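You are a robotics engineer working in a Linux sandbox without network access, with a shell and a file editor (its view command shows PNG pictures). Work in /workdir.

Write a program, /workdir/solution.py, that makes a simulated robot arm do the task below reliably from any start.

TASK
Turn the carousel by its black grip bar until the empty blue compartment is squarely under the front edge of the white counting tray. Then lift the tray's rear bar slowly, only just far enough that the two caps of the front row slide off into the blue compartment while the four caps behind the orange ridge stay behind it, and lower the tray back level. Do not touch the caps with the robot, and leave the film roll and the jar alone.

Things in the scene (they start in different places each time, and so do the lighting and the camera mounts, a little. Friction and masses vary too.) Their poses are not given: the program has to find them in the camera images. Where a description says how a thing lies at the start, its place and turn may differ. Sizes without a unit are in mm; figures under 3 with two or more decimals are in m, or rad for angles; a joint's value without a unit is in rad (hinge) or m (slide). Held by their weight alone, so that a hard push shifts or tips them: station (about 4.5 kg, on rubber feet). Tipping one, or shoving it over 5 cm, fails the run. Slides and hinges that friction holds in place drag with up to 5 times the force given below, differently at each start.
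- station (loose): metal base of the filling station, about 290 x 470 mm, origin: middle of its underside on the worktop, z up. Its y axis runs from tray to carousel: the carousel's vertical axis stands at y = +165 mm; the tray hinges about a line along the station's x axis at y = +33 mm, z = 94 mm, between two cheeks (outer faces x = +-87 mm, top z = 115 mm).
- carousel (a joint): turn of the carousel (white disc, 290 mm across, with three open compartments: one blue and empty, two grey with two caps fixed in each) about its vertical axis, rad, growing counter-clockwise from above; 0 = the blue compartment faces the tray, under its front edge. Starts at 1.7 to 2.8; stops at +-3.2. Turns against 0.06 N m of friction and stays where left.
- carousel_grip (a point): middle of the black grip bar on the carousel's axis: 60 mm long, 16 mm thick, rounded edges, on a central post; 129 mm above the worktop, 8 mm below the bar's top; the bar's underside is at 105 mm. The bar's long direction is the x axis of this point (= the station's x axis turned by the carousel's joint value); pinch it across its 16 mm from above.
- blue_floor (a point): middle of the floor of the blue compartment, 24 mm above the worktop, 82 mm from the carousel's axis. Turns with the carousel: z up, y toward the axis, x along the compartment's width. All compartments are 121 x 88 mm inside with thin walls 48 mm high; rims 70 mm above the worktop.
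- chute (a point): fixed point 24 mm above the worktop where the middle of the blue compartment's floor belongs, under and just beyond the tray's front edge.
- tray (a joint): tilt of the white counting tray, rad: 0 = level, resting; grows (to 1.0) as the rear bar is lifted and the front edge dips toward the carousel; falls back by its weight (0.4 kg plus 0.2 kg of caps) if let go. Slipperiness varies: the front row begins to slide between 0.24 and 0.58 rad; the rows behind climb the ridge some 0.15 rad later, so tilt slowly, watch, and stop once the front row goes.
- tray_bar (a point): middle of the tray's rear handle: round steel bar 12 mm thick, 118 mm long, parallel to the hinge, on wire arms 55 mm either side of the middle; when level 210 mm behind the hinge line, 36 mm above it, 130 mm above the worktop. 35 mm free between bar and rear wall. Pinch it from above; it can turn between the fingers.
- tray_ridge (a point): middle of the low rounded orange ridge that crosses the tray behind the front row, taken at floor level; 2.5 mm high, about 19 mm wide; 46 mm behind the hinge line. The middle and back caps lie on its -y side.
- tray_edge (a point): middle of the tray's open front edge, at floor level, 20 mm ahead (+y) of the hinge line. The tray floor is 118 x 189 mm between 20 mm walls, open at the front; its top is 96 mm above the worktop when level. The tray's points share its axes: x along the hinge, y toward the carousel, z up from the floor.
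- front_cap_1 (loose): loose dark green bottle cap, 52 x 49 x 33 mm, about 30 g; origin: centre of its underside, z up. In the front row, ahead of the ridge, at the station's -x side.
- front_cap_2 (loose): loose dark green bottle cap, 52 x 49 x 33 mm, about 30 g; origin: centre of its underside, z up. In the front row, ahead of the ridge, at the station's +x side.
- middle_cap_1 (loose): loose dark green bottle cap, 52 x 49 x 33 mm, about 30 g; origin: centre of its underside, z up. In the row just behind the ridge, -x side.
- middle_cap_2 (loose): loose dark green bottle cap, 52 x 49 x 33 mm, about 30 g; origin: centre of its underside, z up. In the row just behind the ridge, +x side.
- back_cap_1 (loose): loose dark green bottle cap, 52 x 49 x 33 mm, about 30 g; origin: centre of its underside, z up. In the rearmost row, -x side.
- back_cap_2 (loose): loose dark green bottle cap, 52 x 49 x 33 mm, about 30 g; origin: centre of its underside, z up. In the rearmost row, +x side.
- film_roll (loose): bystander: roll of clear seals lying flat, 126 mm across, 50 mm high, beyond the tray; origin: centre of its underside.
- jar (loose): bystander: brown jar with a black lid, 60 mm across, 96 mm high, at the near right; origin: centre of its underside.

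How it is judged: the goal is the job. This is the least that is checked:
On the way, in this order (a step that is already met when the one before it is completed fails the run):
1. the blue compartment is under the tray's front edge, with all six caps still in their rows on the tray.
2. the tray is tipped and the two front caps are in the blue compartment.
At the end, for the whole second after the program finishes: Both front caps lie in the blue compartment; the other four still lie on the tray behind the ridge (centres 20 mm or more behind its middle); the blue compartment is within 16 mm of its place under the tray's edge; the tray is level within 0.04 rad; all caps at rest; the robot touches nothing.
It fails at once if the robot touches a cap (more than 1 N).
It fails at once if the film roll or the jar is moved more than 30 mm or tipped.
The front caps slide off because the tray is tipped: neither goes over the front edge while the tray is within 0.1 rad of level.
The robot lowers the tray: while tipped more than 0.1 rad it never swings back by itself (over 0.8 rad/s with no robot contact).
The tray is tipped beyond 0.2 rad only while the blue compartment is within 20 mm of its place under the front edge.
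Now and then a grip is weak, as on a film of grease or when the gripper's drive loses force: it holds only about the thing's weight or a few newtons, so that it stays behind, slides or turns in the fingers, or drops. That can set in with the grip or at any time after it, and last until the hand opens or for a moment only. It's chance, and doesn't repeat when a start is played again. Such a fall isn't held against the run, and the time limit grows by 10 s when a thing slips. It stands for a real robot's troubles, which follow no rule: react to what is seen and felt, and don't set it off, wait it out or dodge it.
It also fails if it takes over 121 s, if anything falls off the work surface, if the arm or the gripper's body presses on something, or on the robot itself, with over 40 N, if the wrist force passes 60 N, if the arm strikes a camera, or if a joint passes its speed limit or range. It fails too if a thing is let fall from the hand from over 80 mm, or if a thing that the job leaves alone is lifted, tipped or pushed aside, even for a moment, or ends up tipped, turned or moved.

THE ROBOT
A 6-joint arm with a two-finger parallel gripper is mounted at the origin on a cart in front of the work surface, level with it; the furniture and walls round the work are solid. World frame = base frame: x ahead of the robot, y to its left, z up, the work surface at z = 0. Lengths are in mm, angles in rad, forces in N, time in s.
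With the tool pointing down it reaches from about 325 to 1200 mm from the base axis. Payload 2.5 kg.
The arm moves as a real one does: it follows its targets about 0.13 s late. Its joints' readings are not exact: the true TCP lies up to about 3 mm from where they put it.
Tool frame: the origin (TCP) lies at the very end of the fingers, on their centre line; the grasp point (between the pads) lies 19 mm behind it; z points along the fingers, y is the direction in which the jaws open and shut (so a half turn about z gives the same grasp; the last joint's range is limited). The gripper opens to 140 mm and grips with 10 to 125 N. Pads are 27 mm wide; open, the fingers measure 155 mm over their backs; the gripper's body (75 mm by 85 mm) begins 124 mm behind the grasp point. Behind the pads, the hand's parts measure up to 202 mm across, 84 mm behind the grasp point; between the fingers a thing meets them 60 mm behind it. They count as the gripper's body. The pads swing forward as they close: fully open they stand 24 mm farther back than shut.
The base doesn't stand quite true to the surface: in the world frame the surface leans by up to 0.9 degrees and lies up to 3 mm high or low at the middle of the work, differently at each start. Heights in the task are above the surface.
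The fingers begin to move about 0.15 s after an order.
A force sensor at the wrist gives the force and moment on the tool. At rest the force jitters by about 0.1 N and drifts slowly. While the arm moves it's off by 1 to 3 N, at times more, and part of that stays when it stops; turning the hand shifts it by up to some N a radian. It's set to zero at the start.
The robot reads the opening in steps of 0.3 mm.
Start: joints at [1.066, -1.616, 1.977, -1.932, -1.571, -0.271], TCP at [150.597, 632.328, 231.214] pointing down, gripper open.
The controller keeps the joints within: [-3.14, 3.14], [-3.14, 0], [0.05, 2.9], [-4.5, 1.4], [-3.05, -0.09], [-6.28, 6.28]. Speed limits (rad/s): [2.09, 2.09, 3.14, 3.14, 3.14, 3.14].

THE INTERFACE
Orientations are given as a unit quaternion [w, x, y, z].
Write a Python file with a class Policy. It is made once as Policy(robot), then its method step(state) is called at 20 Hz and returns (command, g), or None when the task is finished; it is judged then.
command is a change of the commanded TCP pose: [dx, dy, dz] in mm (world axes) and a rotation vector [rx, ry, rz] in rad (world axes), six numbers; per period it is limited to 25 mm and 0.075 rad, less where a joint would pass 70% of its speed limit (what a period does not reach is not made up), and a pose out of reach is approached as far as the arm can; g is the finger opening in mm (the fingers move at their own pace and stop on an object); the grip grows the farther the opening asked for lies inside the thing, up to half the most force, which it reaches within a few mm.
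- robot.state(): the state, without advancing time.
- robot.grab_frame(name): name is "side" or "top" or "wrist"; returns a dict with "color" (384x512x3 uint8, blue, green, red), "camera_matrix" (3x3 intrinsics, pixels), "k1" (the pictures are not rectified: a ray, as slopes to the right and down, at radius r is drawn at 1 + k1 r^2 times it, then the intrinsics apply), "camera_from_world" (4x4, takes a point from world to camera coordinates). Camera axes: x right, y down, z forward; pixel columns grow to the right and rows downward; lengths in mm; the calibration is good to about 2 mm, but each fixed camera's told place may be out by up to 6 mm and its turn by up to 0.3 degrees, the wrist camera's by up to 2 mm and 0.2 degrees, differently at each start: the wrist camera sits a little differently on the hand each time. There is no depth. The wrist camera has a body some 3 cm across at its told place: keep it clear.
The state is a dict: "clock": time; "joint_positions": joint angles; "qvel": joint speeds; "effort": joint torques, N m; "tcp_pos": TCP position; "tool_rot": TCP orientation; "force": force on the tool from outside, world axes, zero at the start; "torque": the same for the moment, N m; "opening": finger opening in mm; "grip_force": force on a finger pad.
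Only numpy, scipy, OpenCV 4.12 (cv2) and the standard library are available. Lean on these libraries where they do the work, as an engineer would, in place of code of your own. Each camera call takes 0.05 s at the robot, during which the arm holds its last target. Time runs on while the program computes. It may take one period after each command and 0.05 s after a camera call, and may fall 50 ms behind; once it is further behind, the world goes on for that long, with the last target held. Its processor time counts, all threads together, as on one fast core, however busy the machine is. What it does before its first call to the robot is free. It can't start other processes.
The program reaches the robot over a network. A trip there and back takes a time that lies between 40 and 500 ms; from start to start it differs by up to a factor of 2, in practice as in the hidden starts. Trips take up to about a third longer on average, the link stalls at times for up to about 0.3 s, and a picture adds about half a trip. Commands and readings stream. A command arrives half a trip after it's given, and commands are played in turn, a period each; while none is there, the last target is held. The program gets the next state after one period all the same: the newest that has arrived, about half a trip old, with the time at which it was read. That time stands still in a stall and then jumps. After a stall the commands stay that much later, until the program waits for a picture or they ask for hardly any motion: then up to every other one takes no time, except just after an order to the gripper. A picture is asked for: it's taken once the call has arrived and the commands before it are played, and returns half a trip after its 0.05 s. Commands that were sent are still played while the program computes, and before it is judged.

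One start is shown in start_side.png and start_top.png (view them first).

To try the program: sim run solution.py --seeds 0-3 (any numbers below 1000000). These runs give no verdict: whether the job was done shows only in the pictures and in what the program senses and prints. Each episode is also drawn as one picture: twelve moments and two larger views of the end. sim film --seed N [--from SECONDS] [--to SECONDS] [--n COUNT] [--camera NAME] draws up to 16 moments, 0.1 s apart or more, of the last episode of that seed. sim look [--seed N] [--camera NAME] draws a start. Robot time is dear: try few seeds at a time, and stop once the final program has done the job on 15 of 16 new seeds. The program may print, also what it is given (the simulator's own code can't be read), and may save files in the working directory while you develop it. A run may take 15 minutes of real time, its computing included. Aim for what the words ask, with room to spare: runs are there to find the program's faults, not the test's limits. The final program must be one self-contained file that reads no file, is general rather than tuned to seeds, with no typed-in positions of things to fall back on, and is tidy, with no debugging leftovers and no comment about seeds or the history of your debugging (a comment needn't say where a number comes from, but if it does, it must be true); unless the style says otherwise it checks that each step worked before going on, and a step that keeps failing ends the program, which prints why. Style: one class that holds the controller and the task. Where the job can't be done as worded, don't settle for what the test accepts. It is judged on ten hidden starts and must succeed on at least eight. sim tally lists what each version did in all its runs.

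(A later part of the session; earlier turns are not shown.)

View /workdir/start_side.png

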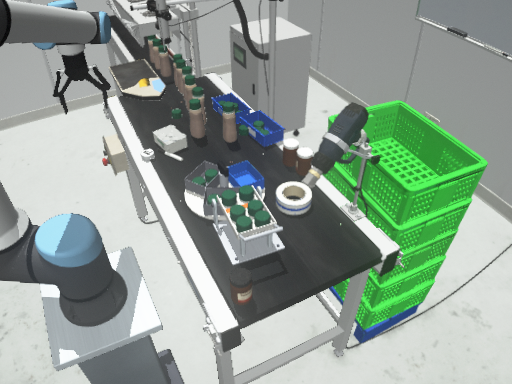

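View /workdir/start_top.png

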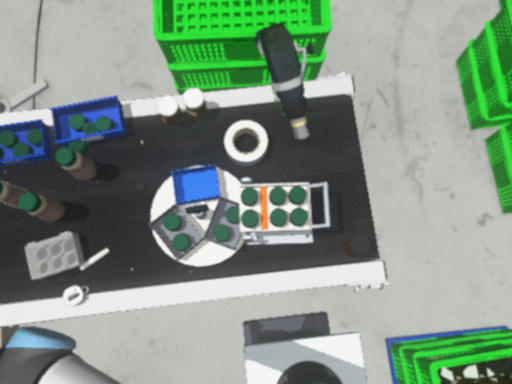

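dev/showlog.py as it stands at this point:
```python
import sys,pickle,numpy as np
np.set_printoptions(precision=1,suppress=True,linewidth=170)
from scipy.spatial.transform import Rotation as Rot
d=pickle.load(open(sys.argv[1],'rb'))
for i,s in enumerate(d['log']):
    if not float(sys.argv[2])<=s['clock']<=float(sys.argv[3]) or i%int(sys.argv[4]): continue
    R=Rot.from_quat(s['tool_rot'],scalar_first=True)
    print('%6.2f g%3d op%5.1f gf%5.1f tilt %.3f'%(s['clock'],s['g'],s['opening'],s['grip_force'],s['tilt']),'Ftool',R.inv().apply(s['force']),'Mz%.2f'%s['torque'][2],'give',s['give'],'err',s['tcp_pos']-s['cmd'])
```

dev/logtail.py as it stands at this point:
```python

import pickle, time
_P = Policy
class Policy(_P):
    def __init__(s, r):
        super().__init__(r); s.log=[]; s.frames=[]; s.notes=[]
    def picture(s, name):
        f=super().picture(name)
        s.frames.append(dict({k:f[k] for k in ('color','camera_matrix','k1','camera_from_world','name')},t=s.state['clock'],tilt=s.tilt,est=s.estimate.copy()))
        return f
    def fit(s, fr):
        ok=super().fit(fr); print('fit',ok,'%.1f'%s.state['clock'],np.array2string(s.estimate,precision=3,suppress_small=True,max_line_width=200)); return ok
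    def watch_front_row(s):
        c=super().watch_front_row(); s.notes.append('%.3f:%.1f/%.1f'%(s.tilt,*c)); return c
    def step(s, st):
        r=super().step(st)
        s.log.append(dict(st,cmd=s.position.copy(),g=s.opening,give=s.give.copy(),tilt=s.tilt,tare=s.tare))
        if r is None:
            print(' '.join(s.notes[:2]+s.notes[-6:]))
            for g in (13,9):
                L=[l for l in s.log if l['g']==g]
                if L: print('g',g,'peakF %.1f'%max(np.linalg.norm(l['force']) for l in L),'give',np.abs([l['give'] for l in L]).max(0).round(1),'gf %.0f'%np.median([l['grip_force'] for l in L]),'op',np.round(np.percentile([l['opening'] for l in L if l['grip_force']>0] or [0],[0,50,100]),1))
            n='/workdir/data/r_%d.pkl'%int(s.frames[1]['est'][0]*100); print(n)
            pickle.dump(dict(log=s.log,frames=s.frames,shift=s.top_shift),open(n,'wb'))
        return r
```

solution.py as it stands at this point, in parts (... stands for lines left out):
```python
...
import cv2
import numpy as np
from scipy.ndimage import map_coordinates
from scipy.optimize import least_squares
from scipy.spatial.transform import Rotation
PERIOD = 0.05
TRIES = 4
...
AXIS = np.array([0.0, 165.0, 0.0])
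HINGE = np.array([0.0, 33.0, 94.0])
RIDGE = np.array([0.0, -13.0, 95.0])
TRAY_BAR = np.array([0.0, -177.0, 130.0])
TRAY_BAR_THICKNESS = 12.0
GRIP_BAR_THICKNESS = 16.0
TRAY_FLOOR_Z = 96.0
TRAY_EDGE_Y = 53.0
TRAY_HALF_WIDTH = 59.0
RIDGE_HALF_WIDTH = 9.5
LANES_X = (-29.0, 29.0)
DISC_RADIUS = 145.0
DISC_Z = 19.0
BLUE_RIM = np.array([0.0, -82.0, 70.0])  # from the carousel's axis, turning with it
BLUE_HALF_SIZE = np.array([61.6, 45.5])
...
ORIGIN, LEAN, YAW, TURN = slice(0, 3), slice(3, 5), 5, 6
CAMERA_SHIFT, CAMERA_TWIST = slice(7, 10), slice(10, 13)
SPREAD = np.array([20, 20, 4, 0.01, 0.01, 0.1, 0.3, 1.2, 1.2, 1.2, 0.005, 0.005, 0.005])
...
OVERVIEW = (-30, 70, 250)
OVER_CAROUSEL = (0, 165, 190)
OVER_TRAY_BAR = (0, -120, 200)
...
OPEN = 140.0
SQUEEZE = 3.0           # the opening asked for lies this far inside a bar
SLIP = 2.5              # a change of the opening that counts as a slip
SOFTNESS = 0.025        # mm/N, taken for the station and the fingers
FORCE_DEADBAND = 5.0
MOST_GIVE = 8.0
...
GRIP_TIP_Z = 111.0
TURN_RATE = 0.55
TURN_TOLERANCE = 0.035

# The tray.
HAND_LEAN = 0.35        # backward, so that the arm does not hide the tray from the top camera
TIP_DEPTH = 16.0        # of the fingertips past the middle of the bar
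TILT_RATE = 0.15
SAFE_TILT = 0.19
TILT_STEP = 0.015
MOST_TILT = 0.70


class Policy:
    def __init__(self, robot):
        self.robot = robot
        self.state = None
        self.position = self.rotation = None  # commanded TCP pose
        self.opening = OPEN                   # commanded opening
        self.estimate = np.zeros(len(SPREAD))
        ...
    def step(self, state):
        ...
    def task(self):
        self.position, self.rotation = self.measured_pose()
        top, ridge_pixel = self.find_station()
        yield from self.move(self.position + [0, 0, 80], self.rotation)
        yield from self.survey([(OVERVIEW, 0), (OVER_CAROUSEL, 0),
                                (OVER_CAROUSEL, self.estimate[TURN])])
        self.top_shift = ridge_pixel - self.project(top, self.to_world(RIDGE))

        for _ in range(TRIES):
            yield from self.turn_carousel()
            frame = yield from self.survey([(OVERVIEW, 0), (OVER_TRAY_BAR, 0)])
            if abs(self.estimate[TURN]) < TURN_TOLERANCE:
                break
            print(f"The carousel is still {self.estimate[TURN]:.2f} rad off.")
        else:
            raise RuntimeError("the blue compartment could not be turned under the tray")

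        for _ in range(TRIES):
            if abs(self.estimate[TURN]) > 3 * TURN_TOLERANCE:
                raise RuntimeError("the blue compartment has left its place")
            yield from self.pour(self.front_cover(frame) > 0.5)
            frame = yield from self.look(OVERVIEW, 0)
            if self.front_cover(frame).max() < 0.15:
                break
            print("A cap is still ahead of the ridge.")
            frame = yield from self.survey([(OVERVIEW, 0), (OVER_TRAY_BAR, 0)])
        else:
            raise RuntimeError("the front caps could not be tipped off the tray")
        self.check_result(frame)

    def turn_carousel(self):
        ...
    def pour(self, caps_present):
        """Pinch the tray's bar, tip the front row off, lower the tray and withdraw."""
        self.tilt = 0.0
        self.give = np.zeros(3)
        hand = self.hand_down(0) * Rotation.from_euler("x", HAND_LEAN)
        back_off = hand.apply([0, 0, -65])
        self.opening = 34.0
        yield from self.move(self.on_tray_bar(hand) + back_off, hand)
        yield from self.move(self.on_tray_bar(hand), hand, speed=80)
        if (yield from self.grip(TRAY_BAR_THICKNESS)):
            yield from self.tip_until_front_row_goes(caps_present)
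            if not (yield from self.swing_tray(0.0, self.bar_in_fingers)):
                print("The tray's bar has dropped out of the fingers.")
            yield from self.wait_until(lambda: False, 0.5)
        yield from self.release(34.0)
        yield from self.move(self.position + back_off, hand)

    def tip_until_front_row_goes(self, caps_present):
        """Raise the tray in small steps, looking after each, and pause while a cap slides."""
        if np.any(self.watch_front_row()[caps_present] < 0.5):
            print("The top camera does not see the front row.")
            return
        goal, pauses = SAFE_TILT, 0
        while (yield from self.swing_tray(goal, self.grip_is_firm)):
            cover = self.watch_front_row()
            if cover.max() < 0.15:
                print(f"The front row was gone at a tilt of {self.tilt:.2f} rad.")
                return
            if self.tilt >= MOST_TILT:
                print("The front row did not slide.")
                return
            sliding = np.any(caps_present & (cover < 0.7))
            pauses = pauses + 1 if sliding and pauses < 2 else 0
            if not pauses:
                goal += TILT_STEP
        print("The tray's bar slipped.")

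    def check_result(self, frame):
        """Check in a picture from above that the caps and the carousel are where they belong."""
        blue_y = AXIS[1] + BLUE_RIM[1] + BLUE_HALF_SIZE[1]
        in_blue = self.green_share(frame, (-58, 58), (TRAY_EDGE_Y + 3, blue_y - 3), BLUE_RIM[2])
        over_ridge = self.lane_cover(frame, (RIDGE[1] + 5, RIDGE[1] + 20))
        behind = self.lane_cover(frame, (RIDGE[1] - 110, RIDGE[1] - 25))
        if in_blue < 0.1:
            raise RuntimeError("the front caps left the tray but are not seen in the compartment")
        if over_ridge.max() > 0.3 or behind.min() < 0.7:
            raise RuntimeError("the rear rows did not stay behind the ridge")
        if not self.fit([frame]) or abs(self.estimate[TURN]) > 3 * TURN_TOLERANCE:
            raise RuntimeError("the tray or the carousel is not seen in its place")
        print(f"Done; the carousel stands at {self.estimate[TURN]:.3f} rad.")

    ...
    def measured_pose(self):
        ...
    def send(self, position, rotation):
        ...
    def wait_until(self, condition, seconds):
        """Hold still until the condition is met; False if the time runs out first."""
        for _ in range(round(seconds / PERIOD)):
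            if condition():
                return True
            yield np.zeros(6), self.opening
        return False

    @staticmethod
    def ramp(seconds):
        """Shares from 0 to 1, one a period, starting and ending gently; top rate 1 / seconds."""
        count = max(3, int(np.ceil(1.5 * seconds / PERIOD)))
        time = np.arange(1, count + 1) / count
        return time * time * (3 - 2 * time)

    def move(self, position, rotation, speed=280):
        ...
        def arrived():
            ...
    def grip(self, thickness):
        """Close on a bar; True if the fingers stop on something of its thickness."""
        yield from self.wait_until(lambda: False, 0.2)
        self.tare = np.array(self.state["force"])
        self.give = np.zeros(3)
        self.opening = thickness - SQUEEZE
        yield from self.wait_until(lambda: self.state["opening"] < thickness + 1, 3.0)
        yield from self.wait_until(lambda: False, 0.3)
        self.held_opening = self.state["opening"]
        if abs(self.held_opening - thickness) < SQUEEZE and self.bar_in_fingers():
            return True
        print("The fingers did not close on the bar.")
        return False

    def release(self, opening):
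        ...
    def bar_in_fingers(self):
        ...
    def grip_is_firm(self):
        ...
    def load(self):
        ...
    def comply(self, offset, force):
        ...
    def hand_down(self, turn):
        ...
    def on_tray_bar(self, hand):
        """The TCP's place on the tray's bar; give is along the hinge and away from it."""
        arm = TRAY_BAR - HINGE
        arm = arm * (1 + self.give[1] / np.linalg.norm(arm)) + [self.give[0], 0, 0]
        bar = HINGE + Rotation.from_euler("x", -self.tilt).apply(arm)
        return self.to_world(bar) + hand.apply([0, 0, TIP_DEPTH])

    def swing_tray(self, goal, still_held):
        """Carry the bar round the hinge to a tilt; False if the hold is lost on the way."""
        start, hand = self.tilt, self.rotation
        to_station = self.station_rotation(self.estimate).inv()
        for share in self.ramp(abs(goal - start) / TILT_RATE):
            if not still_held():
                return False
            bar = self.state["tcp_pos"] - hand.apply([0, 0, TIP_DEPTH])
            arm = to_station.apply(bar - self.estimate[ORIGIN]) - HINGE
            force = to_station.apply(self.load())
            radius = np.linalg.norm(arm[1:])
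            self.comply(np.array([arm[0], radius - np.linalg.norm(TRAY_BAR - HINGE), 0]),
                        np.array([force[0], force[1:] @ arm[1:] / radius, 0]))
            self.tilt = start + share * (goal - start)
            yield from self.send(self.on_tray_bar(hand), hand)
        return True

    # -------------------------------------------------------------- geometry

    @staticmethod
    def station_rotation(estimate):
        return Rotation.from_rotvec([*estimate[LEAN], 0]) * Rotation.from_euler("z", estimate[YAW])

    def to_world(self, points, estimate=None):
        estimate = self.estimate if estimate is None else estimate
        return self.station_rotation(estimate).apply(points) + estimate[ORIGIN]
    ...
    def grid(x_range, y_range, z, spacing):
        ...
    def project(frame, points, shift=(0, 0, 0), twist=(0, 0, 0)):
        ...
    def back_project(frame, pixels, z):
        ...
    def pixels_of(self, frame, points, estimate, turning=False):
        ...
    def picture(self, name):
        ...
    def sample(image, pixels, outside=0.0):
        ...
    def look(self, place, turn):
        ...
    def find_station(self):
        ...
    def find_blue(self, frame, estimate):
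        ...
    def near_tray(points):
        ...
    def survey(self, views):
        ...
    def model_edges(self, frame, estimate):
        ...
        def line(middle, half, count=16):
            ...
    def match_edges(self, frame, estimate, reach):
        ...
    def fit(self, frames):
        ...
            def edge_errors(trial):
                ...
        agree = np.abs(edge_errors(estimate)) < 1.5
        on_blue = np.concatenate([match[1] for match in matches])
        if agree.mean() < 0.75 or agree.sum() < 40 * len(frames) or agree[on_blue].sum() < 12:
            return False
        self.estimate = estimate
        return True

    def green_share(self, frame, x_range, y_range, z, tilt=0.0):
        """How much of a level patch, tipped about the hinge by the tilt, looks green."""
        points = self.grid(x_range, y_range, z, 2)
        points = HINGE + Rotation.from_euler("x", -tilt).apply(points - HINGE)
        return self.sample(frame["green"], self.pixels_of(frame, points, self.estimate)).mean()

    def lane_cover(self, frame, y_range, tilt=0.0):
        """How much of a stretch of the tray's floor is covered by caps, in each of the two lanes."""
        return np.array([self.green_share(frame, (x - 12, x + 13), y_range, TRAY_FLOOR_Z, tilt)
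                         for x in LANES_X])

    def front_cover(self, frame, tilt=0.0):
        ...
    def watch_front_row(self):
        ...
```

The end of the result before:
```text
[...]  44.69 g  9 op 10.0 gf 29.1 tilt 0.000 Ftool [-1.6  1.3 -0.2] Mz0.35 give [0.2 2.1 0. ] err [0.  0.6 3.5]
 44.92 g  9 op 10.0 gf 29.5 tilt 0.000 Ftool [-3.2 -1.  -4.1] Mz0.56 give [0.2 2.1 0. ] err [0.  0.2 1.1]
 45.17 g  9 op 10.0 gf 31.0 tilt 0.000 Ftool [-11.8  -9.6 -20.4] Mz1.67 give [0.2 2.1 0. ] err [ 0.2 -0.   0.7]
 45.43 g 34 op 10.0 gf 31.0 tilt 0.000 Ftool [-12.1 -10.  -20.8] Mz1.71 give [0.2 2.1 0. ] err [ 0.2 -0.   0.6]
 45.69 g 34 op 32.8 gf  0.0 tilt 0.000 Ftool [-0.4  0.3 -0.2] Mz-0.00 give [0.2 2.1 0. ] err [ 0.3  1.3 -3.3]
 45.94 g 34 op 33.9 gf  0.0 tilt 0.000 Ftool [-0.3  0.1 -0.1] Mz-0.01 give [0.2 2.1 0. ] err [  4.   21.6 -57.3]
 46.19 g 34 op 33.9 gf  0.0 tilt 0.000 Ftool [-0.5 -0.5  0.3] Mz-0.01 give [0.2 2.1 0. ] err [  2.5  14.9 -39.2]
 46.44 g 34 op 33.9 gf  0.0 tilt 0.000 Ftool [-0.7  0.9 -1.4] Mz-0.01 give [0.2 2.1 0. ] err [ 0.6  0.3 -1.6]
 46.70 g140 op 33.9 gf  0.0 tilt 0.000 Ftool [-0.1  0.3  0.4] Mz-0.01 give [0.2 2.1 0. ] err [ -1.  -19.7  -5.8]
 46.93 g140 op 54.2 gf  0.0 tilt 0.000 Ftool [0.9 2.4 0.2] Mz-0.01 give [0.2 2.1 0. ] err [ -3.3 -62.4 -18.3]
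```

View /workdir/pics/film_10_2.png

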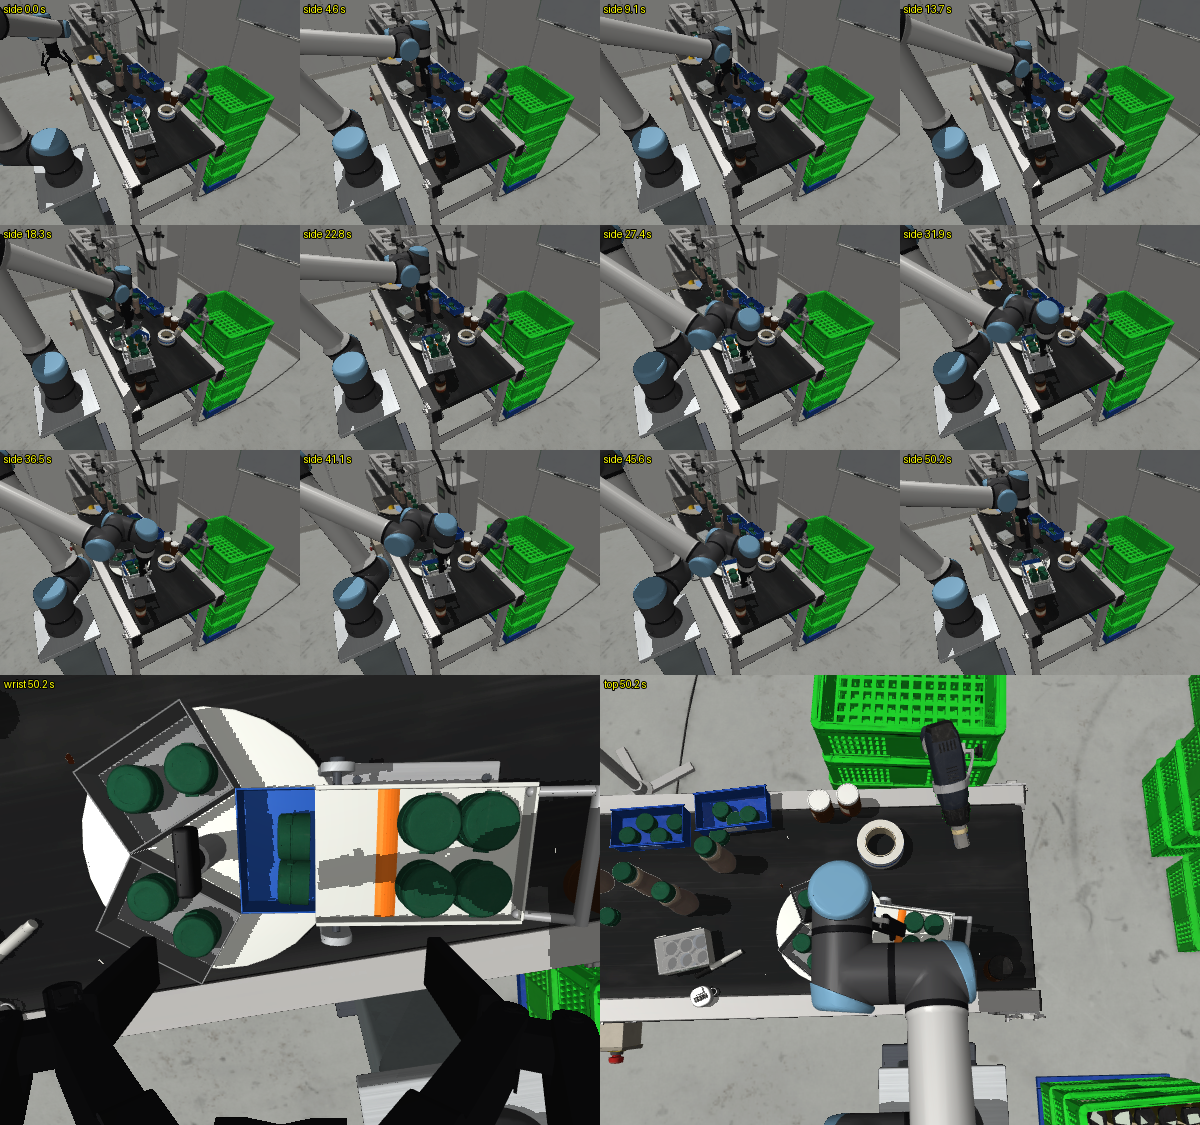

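```bash
cd /workdir; python3 - <<'E'
s=open('solution.py').read()
s=s.replace('''            if not (yield from self.swing_tray(0.0, self.bar_in_fingers)):
                print("The tray's bar has dropped out of the fingers.")
            yield from self.wait_until(lambda: False, 0.5)
''','''            yield from self.lower_tray()
''')
s=s.replace('''    def check_result(self, frame):''','''    def lower_tray(self):
        """Lower the tray, the last bit slowly, until its rest is felt to take the weight."""
        def hanging():
            return self.bar_in_fingers() and self.load()[2] < LANDING_FORCE

        # A bar that has crept toward the fingertips shows as outward give, and lands earlier.
        near_rest = min(self.tilt, 0.015 + 0.008 * max(self.give[1], 0))
        yield from self.swing_tray(near_rest, TILT_RATE, self.bar_in_fingers)
        yield from self.pause(0.4)
        yield from self.swing_tray(-0.005, LANDING_RATE, hanging)
        if not self.bar_in_fingers():
            print("The tray's bar has dropped out of the fingers.")

    def check_result(self, frame):''')
s=s.replace("self.swing_tray(goal, self.grip_is_firm)","self.swing_tray(goal, TILT_RATE, self.grip_is_firm)")
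s=s.replace("def swing_tray(self, goal, still_held):","def swing_tray(self, goal, rate, go_on):")
s=s.replace("False if the hold is lost on the way.","False if go_on stops it on the way.")
s=s.replace("abs(goal - start) / TILT_RATE","abs(goal - start) / rate").replace("if not still_held():","if not go_on():")
s=s.replace("self.wait_until(lambda: False, 0.2)","self.pause(0.2)").replace("self.wait_until(lambda: False, 0.3)","self.pause(0.3)")
s=s.replace('''    @staticmethod
    def ramp(''','''    def pause(self, seconds):
        yield from self.wait_until(lambda: False, seconds)

    @staticmethod
    def ramp(''')
s=s.replace("MOST_TILT = 0.70\n","MOST_TILT = 0.70\nLANDING_RATE = 0.009\nLANDING_FORCE = 3.0\n")
open('solution.py','w').write(s)
E
cat solution.py dev/logtail.py > dev/logged.py; sim run dev/logged.py --seeds 3-8
```

```text
seed 3: ran (58.78 s, 0.27 s of it while the program computed)
  peaks (forces smoothed over 0.04 s; joint_speed as a share of its limit): {'wrist_N': 14.87, 'joint_speed': 0.43}
  printed:
    fit True 9.9 [483.084  93.914  -0.261   0.004  -0.02    0.041   1.807  -0.238  -1.512  -0.075  -0.003   0.002  -0.   ]
    fit True 23.9 [481.631  95.604  -0.679   0.009  -0.02    0.027   0.005  -0.244  -1.516  -0.038  -0.002   0.008  -0.013]
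    The front row was gone at a tilt of 0.52 rad.
    fit True 57.4 [481.683  95.967  -0.168   0.007  -0.017   0.026   0.001  -0.246  -1.506  -0.081  -0.003   0.008  -0.013]
    Done; the carousel stands at 0.001 rad.
    0.000:1.0/1.0 0.190:1.0/1.0 0.445:1.0/1.0 0.460:1.0/1.0 0.475:1.0/1.0 0.490:1.0/1.0 0.505:0.9/0.9 0.520:0.0/0.0
    g 13 peakF 15.2 give [1.4 0.5 0.4] gf 37 op [14.4 14.4 16.5]
    g 9 peakF 32.1 give [0.1 2.7 0. ] gf 28 op [10.  10.  11.9]
    /workdir/data/r_47831.pkl
seed 4: ran (55.23 s, 0.4 s of it while the program computed)
  peaks (forces smoothed over 0.04 s; joint_speed as a share of its limit): {'wrist_N': 17.53, 'joint_speed': 0.52}
  printed:
    fit True 10.8 [480.999  64.468   4.458  -0.002   0.003  -0.161   2.373  -0.103  -1.914  -0.229  -0.003   0.001  -0.002]
    fit True 26.5 [479.821  65.613   4.069  -0.      0.002  -0.173   0.004  -0.106  -1.917  -0.194  -0.002   0.006  -0.015]
    The front row was gone at a tilt of 0.42 rad.
    fit True 53.7 [480.073  66.149   5.467  -0.004   0.004  -0.174   0.001  -0.108  -1.893  -0.296  -0.002   0.007  -0.015]
    Done; the carousel stands at 0.001 rad.
    0.000:1.0/1.0 0.190:1.0/1.0 0.340:1.0/1.0 0.355:1.0/1.0 0.370:1.0/1.0 0.385:1.0/1.0 0.400:1.0/1.0 0.415:0.0/0.0
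    g 13 peakF 8.7 give [1.7 1.1 0.3] gf 38 op [14.4 14.4 14.4]
    g 9 peakF 9.7 give [0.3 1.6 0. ] gf 29 op [10.  10.  11.7]
    /workdir/data/r_47417.pkl
seed 5: ran (52.86 s, 0.31 s of it while the program computed)
  peaks (forces smoothed over 0.04 s; joint_speed as a share of its limit): {'wrist_N': 18.61, 'joint_speed': 0.45}
  printed:
    fit True 10.3 [518.35   61.426   0.788   0.012  -0.005  -0.078   1.763  -0.074  -2.236  -0.151  -0.      0.003   0.001]
    fit True 24.7 [517.108  61.851   0.28    0.014  -0.005  -0.09    0.006  -0.075  -2.242  -0.106   0.001   0.006  -0.011]
    The front row was gone at a tilt of 0.37 rad.
    fit True 51.3 [517.273  62.197   1.502   0.011  -0.003  -0.091   0.003  -0.078  -2.22   -0.199  -0.      0.006  -0.011]
    Done; the carousel stands at 0.003 rad.
    0.000:1.0/1.0 0.190:1.0/1.0 0.310:1.0/1.0 0.325:1.0/1.0 0.340:1.0/1.0 0.355:1.0/1.0 0.370:0.3/0.3 0.370:0.0/0.0
    g 13 peakF 29.1 give [1.4 0.5 0.4] gf 38 op [14.4 14.4 14.9]
    g 9 peakF 8.6 give [0.2 1.5 0. ] gf 29 op [10.  10.  10.8]
    /workdir/data/r_51587.pkl
seed 6: ran (59.45 s, 0.36 s of it while the program computed)
  peaks (forces smoothed over 0.04 s; joint_speed as a share of its limit): {'wrist_N': 12.15, 'joint_speed': 0.47}
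  printed:
    fit True 10.8 [515.911 121.958   7.082   0.002   0.008  -0.044   2.794   0.045  -1.005  -0.225  -0.002   0.002  -0.001]
    fit True 27.0 [514.652 122.475   6.399   0.005   0.005  -0.055   0.003   0.044  -1.015  -0.167  -0.001   0.006  -0.013]
    The front row was gone at a tilt of 0.54 rad.
    fit True 57.9 [514.78  122.968   7.553   0.003   0.008  -0.056  -0.      0.041  -0.993  -0.256  -0.001   0.006  -0.013]
    Done; the carousel stands at -0.000 rad.
    0.000:1.0/1.0 0.190:1.0/1.0 0.460:1.0/1.0 0.475:1.0/1.0 0.490:1.0/1.0 0.505:1.0/1.0 0.520:1.0/1.0 0.535:0.0/0.0
    g 13 peakF 9.8 give [2.  0.5 0.3] gf 37 op [14.4 14.4 14.6]
    g 9 peakF 25.5 give [0.2 2.6 0. ] gf 28 op [10.  10.  10.8]
    /workdir/data/r_51799.pkl
seed 7: ran (63.58 s, 0.33 s of it while the program computed)
  peaks (forces smoothed over 0.04 s; joint_speed as a share of its limit): {'wrist_N': 20.01, 'joint_speed': 0.51}
  printed:
    fit True 10.9 [512.009 118.769   3.905   0.013  -0.011  -0.101   2.034  -0.509  -1.286  -0.258  -0.004   0.002  -0.   ]
    fit True 26.2 [510.682 119.325   3.226   0.015  -0.013  -0.113   0.008  -0.509  -1.294  -0.2    -0.002   0.005  -0.013]
    The front row was gone at a tilt of 0.52 rad.
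    fit True 62.0 [510.98  119.679   4.809   0.01   -0.012  -0.114   0.003  -0.513  -1.269  -0.31   -0.003   0.006  -0.013]
    Done; the carousel stands at 0.003 rad.
    0.000:1.0/1.0 0.190:1.0/1.0 0.445:1.0/1.0 0.460:1.0/1.0 0.475:1.0/1.0 0.490:1.0/1.0 0.505:1.0/1.0 0.520:0.0/0.0
    g 13 peakF 14.6 give [1.7 0.5 0.4] gf 38 op [14.4 14.4 16.5]
    g 9 peakF 16.0 give [0.3 2.1 0. ] gf 28 op [10.  10.  11.9]
    /workdir/data/r_51310.pkl
seed 8: ran (50.72 s, 0.22 s of it while the program computed)
  peaks (forces smoothed over 0.04 s; joint_speed as a share of its limit): {'wrist_N': 12.92, 'joint_speed': 0.38}
  printed:
    fit True 11.3 [574.587 145.934   2.918  -0.004   0.002   0.122   2.663  -1.129  -0.393  -0.235  -0.001   0.004   0.001]
    fit True 27.8 [573.069 147.85    2.318   0.003   0.001   0.112   0.006  -1.136  -0.401  -0.184  -0.      0.01   -0.008]
    The front row was gone at a tilt of 0.31 rad.
    fit True 49.2 [573.176 148.91    2.895   0.001   0.003   0.112   0.002  -1.14   -0.39   -0.232  -0.001   0.011  -0.008]
    Done; the carousel stands at 0.002 rad.
    0.000:1.0/1.0 0.190:1.0/1.0 0.235:1.0/1.0 0.250:1.0/1.0 0.265:1.0/1.0 0.280:1.0/1.0 0.295:1.0/1.0 0.310:0.0/0.0
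    g 13 peakF 14.6 give [2.  0.7 0.3] gf 38 op [14.4 14.4 15.2]
    g 9 peakF 6.9 give [0.3 1.6 0. ] gf 29 op [10.  10.  10.3]
    /workdir/data/r_57428.pkl
seed 3 drawn, picture: /workdir/pics/film_16_3.png
seed 4 drawn, picture: /workdir/pics/film_16_4.png
seed 5 drawn, picture: /workdir/pics/film_16_5.png
seed 6 drawn, picture: /workdir/pics/film_16_6.png
seed 7 drawn, picture: /workdir/pics/film_16_7.png
seed 8 drawn, picture: /workdir/pics/film_16_8.png
6 run
```

```bash
cd /workdir; python3 - <<'E'
import pickle,numpy as np
np.set_printoptions(precision=1,suppress=True,linewidth=170)
for n in (47831,47417,51587,51799,51310,57428):
    d=pickle.load(open('data/r_%d.pkl'%n,'rb')); L=d['log']
    for g in (13,9):
        I=[i for i,l in enumerate(L) if l['g']==g]; k=max(I,key=lambda i:np.linalg.norm(L[i]['force']))
        print(n,g,'t0 %.1f peak at %.1f end %.1f'%(L[I[0]]['clock'],L[k]['clock'],L[I[-1]]['clock']),L[k]['force'],'tilt %.3f'%L[k]['tilt'],'op',L[k]['opening'], 'endF',L[I[-1]+5]['force'],'endtilt %.3f'%L[I[-1]]['tilt'])
E
python3 dev/showlog.py data/r_47831.pkl 48 55 3; python3 - <<'E'
import pickle,cv2,numpy as np
ims=[pickle.load(open('/workdir/data/r_%d.pkl'%n,'rb'))['frames'][-1]['color'] for n in (47831,47417,51587,51799,51310,57428)]
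cv2.imwrite('/workdir/dev/m.png',np.vstack([np.hstack(ims[:3]),np.hstack(ims[3:])]))
E
```

View /workdir/dev/m.png

```text
47831 13 t0 12.5 peak at 13.2 end 18.9 [-9.6 -2.9 11.4] tilt 0.000 op 14.363 endF [-0.4  1.9 -1.1] endtilt 0.000
47831 9 t0 26.8 peak at 27.3 end 53.7 [ -2.9 -31.9  -1.7] tilt 0.000 op 11.924 endF [-4.7  0.4  8.8] endtilt 0.003
47417 13 t0 13.5 peak at 17.0 end 21.4 [-6.2 -2.1  5.6] tilt 0.000 op 14.363 endF [-0.4  1.7  0. ] endtilt 0.000
47417 9 t0 29.3 peak at 29.8 end 50.0 [-1.3 -9.5 -1.5] tilt 0.000 op 11.652999999999999 endF [-6.3  2.  11.1] endtilt 0.005
51587 13 t0 13.0 peak at 13.7 end 19.3 [-17.5  -3.8  23. ] tilt 0.000 op 14.904999999999998 endF [ 0.1  4.2 -1. ] endtilt 0.000
51587 9 t0 27.6 peak at 28.2 end 47.4 [-1.8 -8.4  0. ] tilt 0.000 op 10.839999999999998 endF [-5.7  0.9 11.2] endtilt 0.005
51799 13 t0 13.3 peak at 18.2 end 22.4 [-6.9 -3.6  6. ] tilt 0.000 op 14.363 endF [-0.1  3.9 -1.5] endtilt 0.000
51799 9 t0 29.7 peak at 30.2 end 54.4 [ -5.6 -24.9   0.2] tilt 0.000 op 10.839999999999998 endF [-4.5  0.2  8.7] endtilt 0.007
51310 13 t0 13.7 peak at 14.4 end 20.7 [-9.4 -3.4 10.7] tilt 0.000 op 14.363 endF [-0.6  4.4 -1.1] endtilt 0.000
51310 9 t0 29.2 peak at 29.7 end 57.8 [ -1.9 -15.7  -2.5] tilt 0.000 op 11.924 endF [-6.6  0.4 10. ] endtilt 0.007
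57428 13 t0 13.9 peak at 14.5 end 22.6 [-0.6  4.1 14.1] tilt 0.000 op 15.175999999999998 endF [-0.8  2.8 -0.7] endtilt 0.000
57428 9 t0 30.6 peak at 31.2 end 45.6 [ 0.1 -6.9 -0.7] tilt 0.000 op 10.027 endF [-5.1  0.2  8.3] endtilt 0.000
 48.04 g  9 op 10.0 gf 28.3 tilt 0.051 Ftool [-1.4  0.8  0.1] Mz0.31 give [0.1 2.7 0. ] err [-0.2  1.7  7.1]
 48.20 g  9 op 10.0 gf 28.3 tilt 0.043 Ftool [-1.   0.8 -0.4] Mz0.32 give [0.1 2.7 0. ] err [-0.2  1.3  5.8]
 48.34 g  9 op 10.0 gf 28.2 tilt 0.038 Ftool [-1.2  0.9 -0.3] Mz0.34 give [0.1 2.7 0. ] err [-0.1  1.   4.7]
 48.51 g  9 op 10.0 gf 28.2 tilt 0.035 Ftool [-1.1  0.8 -0.3] Mz0.32 give [0.1 2.7 0. ] err [-0.1  0.6  3.1]
 48.66 g  9 op 10.0 gf 28.2 tilt 0.034 Ftool [-0.8  0.9 -0.2] Mz0.30 give [0.1 2.7 0. ] err [-0.1  0.3  1.7]
 48.80 g  9 op 10.0 gf 28.2 tilt 0.034 Ftool [-0.9  0.7 -0.1] Mz0.31 give [0.1 2.7 0. ] err [-0.1  0.2  0.6]
 48.95 g  9 op 10.0 gf 28.3 tilt 0.034 Ftool [-0.9  0.9  0.1] Mz0.31 give [0.1 2.7 0. ] err [-0.1  0.1  0.1]
 49.09 g  9 op 10.0 gf 28.3 tilt 0.034 Ftool [-1.   0.8 -0.2] Mz0.31 give [0.1 2.7 0. ] err [-0.  0. -0.]
 49.26 g  9 op 10.0 gf 28.3 tilt 0.034 Ftool [-0.9  0.7 -0.1] Mz0.31 give [0.1 2.7 0. ] err [-0.1  0.  -0. ]
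 49.40 g  9 op 10.0 gf 28.3 tilt 0.034 Ftool [-1.   0.7 -0.3] Mz0.31 give [0.1 2.7 0. ] err [-0.1  0.   0.1]
 49.55 g  9 op 10.0 gf 28.3 tilt 0.034 Ftool [-0.9  0.6 -0.1] Mz0.31 give [0.1 2.7 0. ] err [-0.   0.1  0.1]
 49.71 g  9 op 10.0 gf 28.3 tilt 0.033 Ftool [-0.8  0.7 -0.2] Mz0.31 give [0.1 2.7 0. ] err [-0.1  0.1  0.2]
 49.86 g  9 op 10.0 gf 28.3 tilt 0.032 Ftool [-0.9  0.9 -0.4] Mz0.32 give [0.1 2.7 0. ] err [-0.1  0.1  0.2]
 50.00 g  9 op 10.0 gf 28.3 tilt 0.032 Ftool [-0.9  0.7 -0.1] Mz0.32 give [0.1 2.7 0. ] err [-0.1  0.1  0.3]
 50.16 g  9 op 10.0 gf 28.3 tilt 0.031 Ftool [-0.9  0.6 -0.4] Mz0.33 give [0.1 2.7 0. ] err [-0.1  0.1  0.4]
 50.31 g  9 op 10.0 gf 28.3 tilt 0.030 Ftool [-0.9  0.7 -0.3] Mz0.32 give [0.1 2.7 0. ] err [-0.1  0.1  0.4]
 50.45 g  9 op 10.0 gf 28.3 tilt 0.029 Ftool [-0.9  0.9 -0.2] Mz0.31 give [0.1 2.7 0. ] err [-0.1  0.1  0.5]
 50.60 g  9 op 10.0 gf 28.3 tilt 0.028 Ftool [-0.9  0.6 -0.3] Mz0.32 give [0.1 2.7 0. ] err [-0.1  0.2  0.5]
 50.76 g  9 op 10.0 gf 28.3 tilt 0.027 Ftool [-1.1  0.8 -0.4] Mz0.31 give [0.1 2.7 0. ] err [-0.1  0.2  0.5]
 50.91 g  9 op 10.0 gf 28.3 tilt 0.026 Ftool [-1.   0.6 -0.2] Mz0.31 give [0.1 2.7 0. ] err [-0.1  0.2  0.6]
 51.03 g  9 op 10.0 gf 28.3 tilt 0.025 Ftool [-1.2  0.5 -0.3] Mz0.32 give [0.1 2.7 0. ] err [-0.1  0.2  0.7]
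 51.21 g  9 op 10.0 gf 28.2 tilt 0.024 Ftool [-1.   1.5 -0.6] Mz0.35 give [0.1 2.7 0. ] err [-0.1  0.1  0.6]
 51.34 g  9 op 10.0 gf 28.2 tilt 0.023 Ftool [-1.2  1.2 -0.4] Mz0.33 give [0.1 2.7 0. ] err [-0.1  0.1  0.7]
 51.48 g  9 op 10.0 gf 28.2 tilt 0.021 Ftool [-1.1  1.1 -0.2] Mz0.33 give [0.1 2.7 0. ] err [-0.1  0.1  0.7]
 51.65 g  9 op 10.0 gf 28.2 tilt 0.020 Ftool [-1.2  1.2  0. ] Mz0.33 give [0.1 2.7 0. ] err [-0.1  0.1  0.7]
 51.78 g  9 op 10.0 gf 28.2 tilt 0.019 Ftool [-1.1  1.2 -0.2] Mz0.33 give [0.1 2.7 0. ] err [-0.1  0.1  0.8]
 51.95 g  9 op 10.0 gf 28.2 tilt 0.018 Ftool [-1.1  1.2 -0.2] Mz0.33 give [0.1 2.7 0. ] err [-0.1  0.1  0.7]
 52.10 g  9 op 10.0 gf 28.2 tilt 0.016 Ftool [-1.3  1.  -0.5] Mz0.34 give [0.1 2.7 0. ] err [-0.1  0.1  0.8]
 52.25 g  9 op 10.0 gf 28.2 tilt 0.015 Ftool [-1.2  1.  -0.2] Mz0.34 give [0.1 2.7 0. ] err [-0.1  0.2  0.8]
 52.41 g  9 op 10.0 gf 28.2 tilt 0.014 Ftool [-1.5  1.  -0.2] Mz0.34 give [0.1 2.7 0. ] err [-0.1  0.1  0.8]
 52.56 g  9 op 10.0 gf 28.2 tilt 0.012 Ftool [-1.3  0.7 -0.3] Mz0.34 give [0.1 2.7 0. ] err [-0.1  0.1  0.8]
 52.71 g  9 op 10.0 gf 28.2 tilt 0.011 Ftool [-1.1  1.1 -0.5] Mz0.34 give [0.1 2.7 0. ] err [-0.1  0.1  0.8]
 52.84 g  9 op 10.0 gf 28.2 tilt 0.010 Ftool [-1.1  1.1 -0.5] Mz0.34 give [0.1 2.7 0. ] err [-0.1  0.2  0.8]
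 53.01 g  9 op 10.0 gf 28.2 tilt 0.008 Ftool [-1.   1.  -0.5] Mz0.34 give [0.1 2.7 0. ] err [-0.1  0.2  0.7]
 53.15 g  9 op 10.0 gf 28.2 tilt 0.007 Ftool [-1.4  1.  -0.6] Mz0.34 give [0.1 2.7 0. ] err [-0.1  0.1  0.8]
 53.30 g  9 op 10.0 gf 28.2 tilt 0.006 Ftool [-1.1  1.  -0.2] Mz0.34 give [0.1 2.7 0. ] err [-0.1  0.2  0.7]
 53.45 g  9 op 10.0 gf 28.2 tilt 0.005 Ftool [-0.9  1.  -0. ] Mz0.32 give [0.1 2.7 0. ] err [-0.1  0.1  0.7]
 53.60 g  9 op 10.0 gf 28.2 tilt 0.003 Ftool [-0.9  1.1  0.1] Mz0.33 give [0.1 2.7 0. ] err [-0.1  0.1  0.7]
 53.74 g 34 op 10.0 gf 28.6 tilt 0.003 Ftool [-2.8 -1.4 -4.3] Mz0.57 give [0.1 2.7 0. ] err [-0.1  0.1  0.6]
 53.88 g 34 op 10.0 gf 29.0 tilt 0.003 Ftool [-4.6 -3.6 -8.1] Mz0.80 give [0.1 2.7 0. ] err [0.  0.1 0.5]
 54.06 g 34 op 10.0 gf 29.3 tilt 0.003 Ftool [ -6.4  -6.1 -11.9] Mz1.05 give [0.1 2.7 0. ] err [0.  0.  0.4]
 54.19 g 34 op 28.2 gf  0.0 tilt 0.003 Ftool [0.2 0.  0. ] Mz-0.02 give [0.1 2.7 0. ] err [ 0.1 -0.1  0.1]
 54.36 g 34 op 33.9 gf  0.0 tilt 0.003 Ftool [ 0.1  0.4 -0. ] Mz-0.01 give [0.1 2.7 0. ] err [  0.2   9.  -24. ]
 54.51 g 34 op 33.9 gf  0.0 tilt 0.003 Ftool [ 0.1  0.4 -0.2] Mz-0.02 give [0.1 2.7 0. ] err [  0.6  21.5 -57.5]
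 54.66 g 34 op 33.9 gf  0.0 tilt 0.003 Ftool [ 0.1 -0.3  3.2] Mz-0.01 give [0.1 2.7 0. ] err [  0.1  21.2 -56.1]
 54.80 g 34 op 33.9 gf  0.0 tilt 0.003 Ftool [ 1.5 -1.1  0.6] Mz-0.02 give [0.1 2.7 0. ] err [  0.2  11.2 -30. ]
 54.95 g 34 op 33.9 gf  0.0 tilt 0.003 Ftool [ 0.8  0.2 -2.3] Mz-0.02 give [0.1 2.7 0. ] err [ 0.6  1.4 -4.6]
```

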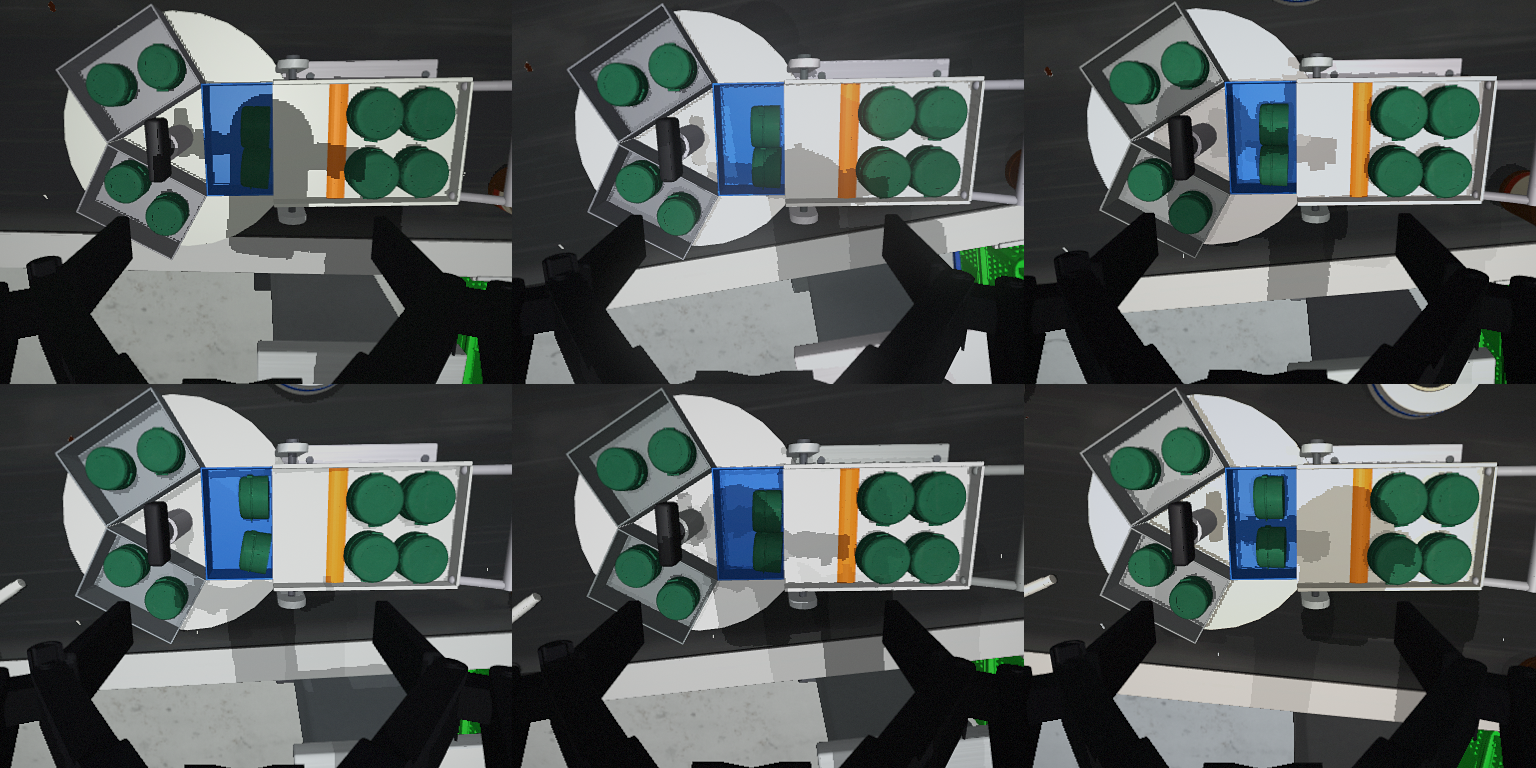

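```bash
cd /workdir; python3 - <<'E'
s=open('solution.py').read()
s=s.replace('''        self.opening = thickness - SQUEEZE
        yield from self.wait_until(lambda: self.state["opening"] < thickness + 1, 3.0)
        yield from self.pause(0.3)
''','''        for self.opening in np.linspace(thickness + 10, thickness - SQUEEZE, 16):
            yield from self.pause(PERIOD)
        yield from self.wait_until(lambda: self.state["opening"] < thickness + 1, 3.0)
        yield from self.pause(0.4)
''')
s=s.replace('''        for self.opening in np.linspace(thickness + 10, thickness - SQUEEZE, 16):
''','''        for opening in np.linspace(thickness + 10, thickness - SQUEEZE, 16):
            self.opening = opening
''')
s=s.replace('''        self.check_result(frame)
''','''        yield from self.check_result(frame)
''')
old=s[s.index('        """Check in a picture from above'):s.index('        over_ridge =')]
s=s.replace(old,'''        """Wait for the fallen caps to lie still, then check that all is where it belongs."""
        far_wall = AXIS[1] + BLUE_RIM[1] + BLUE_HALF_SIZE[1]
        compartment = (-58, 58), (TRAY_EDGE_Y + 3, far_wall - 3), BLUE_RIM[2]
        for _ in range(10):
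            before = self.green_patch(frame, *compartment)
            yield from self.pause(0.5)
            frame = self.picture("wrist")
            in_blue = self.green_patch(frame, *compartment)
            if np.abs(in_blue - before).mean() < 0.01:
                break
        else:
            raise RuntimeError("the fallen caps are not seen to come to rest")
''')
s=s.replace("if in_blue < 0.1:","if in_blue.mean() < 0.1:")
s=s.replace('''    def green_share(self, frame, x_range, y_range, z, tilt=0.0):
        """How much of a level patch, tipped about the hinge by the tilt, looks green."""''','''    def green_patch(self, frame, x_range, y_range, z, tilt=0.0):
        """Which points of a level patch, tipped about the hinge by the tilt, look green."""''')
s=s.replace("self.pixels_of(frame, points, self.estimate)).mean()","self.pixels_of(frame, points, self.estimate))")
s=s.replace('''        return np.array([self.green_share(frame, (x - 12, x + 13), y_range, TRAY_FLOOR_Z, tilt)
                         for x in LANES_X])''','''        return np.mean([self.green_patch(frame, (x - 12, x + 13), y_range, TRAY_FLOOR_Z, tilt)
                        for x in LANES_X], axis=1)''')
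open('solution.py','w').write(s)
t=open('dev/logtail.py').read()
t=t.replace("    def watch_front_row(s):","""    def green_patch(s,f,x,y,z,tilt=0.0):
        p=super().green_patch(f,x,y,z,tilt)
        if z==70:
            if hasattr(s,'pp') and s.pf is not f: print('inblue %.3f change %.4f'%(p.mean(),np.abs(p-s.pp).mean()))
            s.pp=p; s.pf=f
        return p
    def watch_front_row(s):""")
open('dev/logtail.py','w').write(t)
E
cat solution.py dev/logtail.py > dev/logged.py
cat dev/logged.py > dev/fault.py; cat >> dev/fault.py <<'E'
_Q=Policy
class Policy(_Q):
    n1=n2=0
    def step(s,st):
        r=super().step(st)
        if r is None: return r
        c,g=r
        if g==13:
            s.n1+=1
            if 60<s.n1<75: g=45
        if g==9 and (s.tilt>0.24 or s.n2):
            s.n2+=1
            if s.n2<9: g=40
        return c,g
E
sim run dev/fault.py --seeds 3-4
```

```text
seed 3: ran (98.78 s, 0.55 s of it while the program computed)
  peaks (forces smoothed over 0.04 s; joint_speed as a share of its limit): {'wrist_N': 16.78, 'joint_speed': 0.45}
  printed:
    fit True 9.8 [483.075  93.898  -0.221   0.004  -0.02    0.041   1.807  -0.246  -1.457  -0.08   -0.003   0.002  -0.   ]
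    The grip bar slipped.
    fit True 21.9 [481.607  94.824  -0.71    0.008  -0.02    0.032   0.94   -0.249  -1.462  -0.037  -0.001   0.005  -0.009]
    The carousel is still 0.94 rad off.
    The fingers did not close on the bar.
    fit True 32.7 [481.578  94.812  -0.752   0.008  -0.021   0.031   0.933  -0.249  -1.464  -0.034  -0.001   0.005  -0.01 ]
    The carousel is still 0.93 rad off.
    fit True 46.0 [481.284  95.28   -0.712   0.008  -0.02    0.028  -0.003  -0.251  -1.462  -0.037  -0.001   0.007  -0.012]
    The tray's bar slipped.
    The tray's bar has dropped out of the fingers.
    A cap is still ahead of the ridge.
    fit True 62.7 [481.268  95.377  -0.723   0.008  -0.019   0.028  -0.004  -0.251  -1.463  -0.037  -0.001   0.007  -0.013]
    The front row was gone at a tilt of 0.52 rad.
    inblue 0.352 change 0.0020
    fit True 97.3 [481.307  95.69   -0.076   0.007  -0.017   0.027  -0.006  -0.253  -1.45   -0.091  -0.001   0.007  -0.012]
    Done; the carousel stands at -0.006 rad.
    0.000:1.0/1.0 0.190:1.0/1.0 0.445:1.0/1.0 0.460:1.0/1.0 0.475:1.0/1.0 0.490:1.0/1.0 0.505:0.9/0.9 0.520:0.0/0.0
    g 13 peakF 15.0 give [0.7 0.3 0.4] gf 37 op [14.4 14.4 17.3]
    g 9 peakF 14.1 give [0.1 2.9 0. ] gf 28 op [10.  10.  15.2]
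    /workdir/data/r_47831.pkl
seed 4: stopped at 63.78 s: the force at the wrist passed 60 N (63.78 s, 0.35 s of it while the program computed)
  peaks (forces smoothed over 0.04 s; joint_speed as a share of its limit): {'wrist_N': 63.43, 'joint_speed': 0.52}
  printed:
    fit True 10.8 [481.004  64.469   4.459  -0.002   0.003  -0.16    2.372  -0.119  -1.92   -0.229  -0.003   0.001  -0.002]
    The grip bar slipped.
    fit True 23.8 [479.63   64.629   4.091  -0.002  -0.     -0.171   1.639  -0.118  -1.923  -0.196  -0.001   0.004  -0.014]
    The carousel is still 1.64 rad off.
    The fingers did not close on the bar.
    fit True 36.2 [479.694  64.583   4.025  -0.002  -0.001  -0.17    1.628  -0.118  -1.925  -0.19   -0.001   0.003  -0.014]
    The carousel is still 1.63 rad off.
    fit True 52.2 [479.624  65.172   3.976  -0.001   0.     -0.172  -0.002  -0.12   -1.926  -0.186  -0.001   0.005  -0.015]
    The tray's bar slipped.
seed 3 drawn, picture: /workdir/pics/film_18_3.png
seed 4 drawn, picture: /workdir/pics/film_18_4.png
2 run
```

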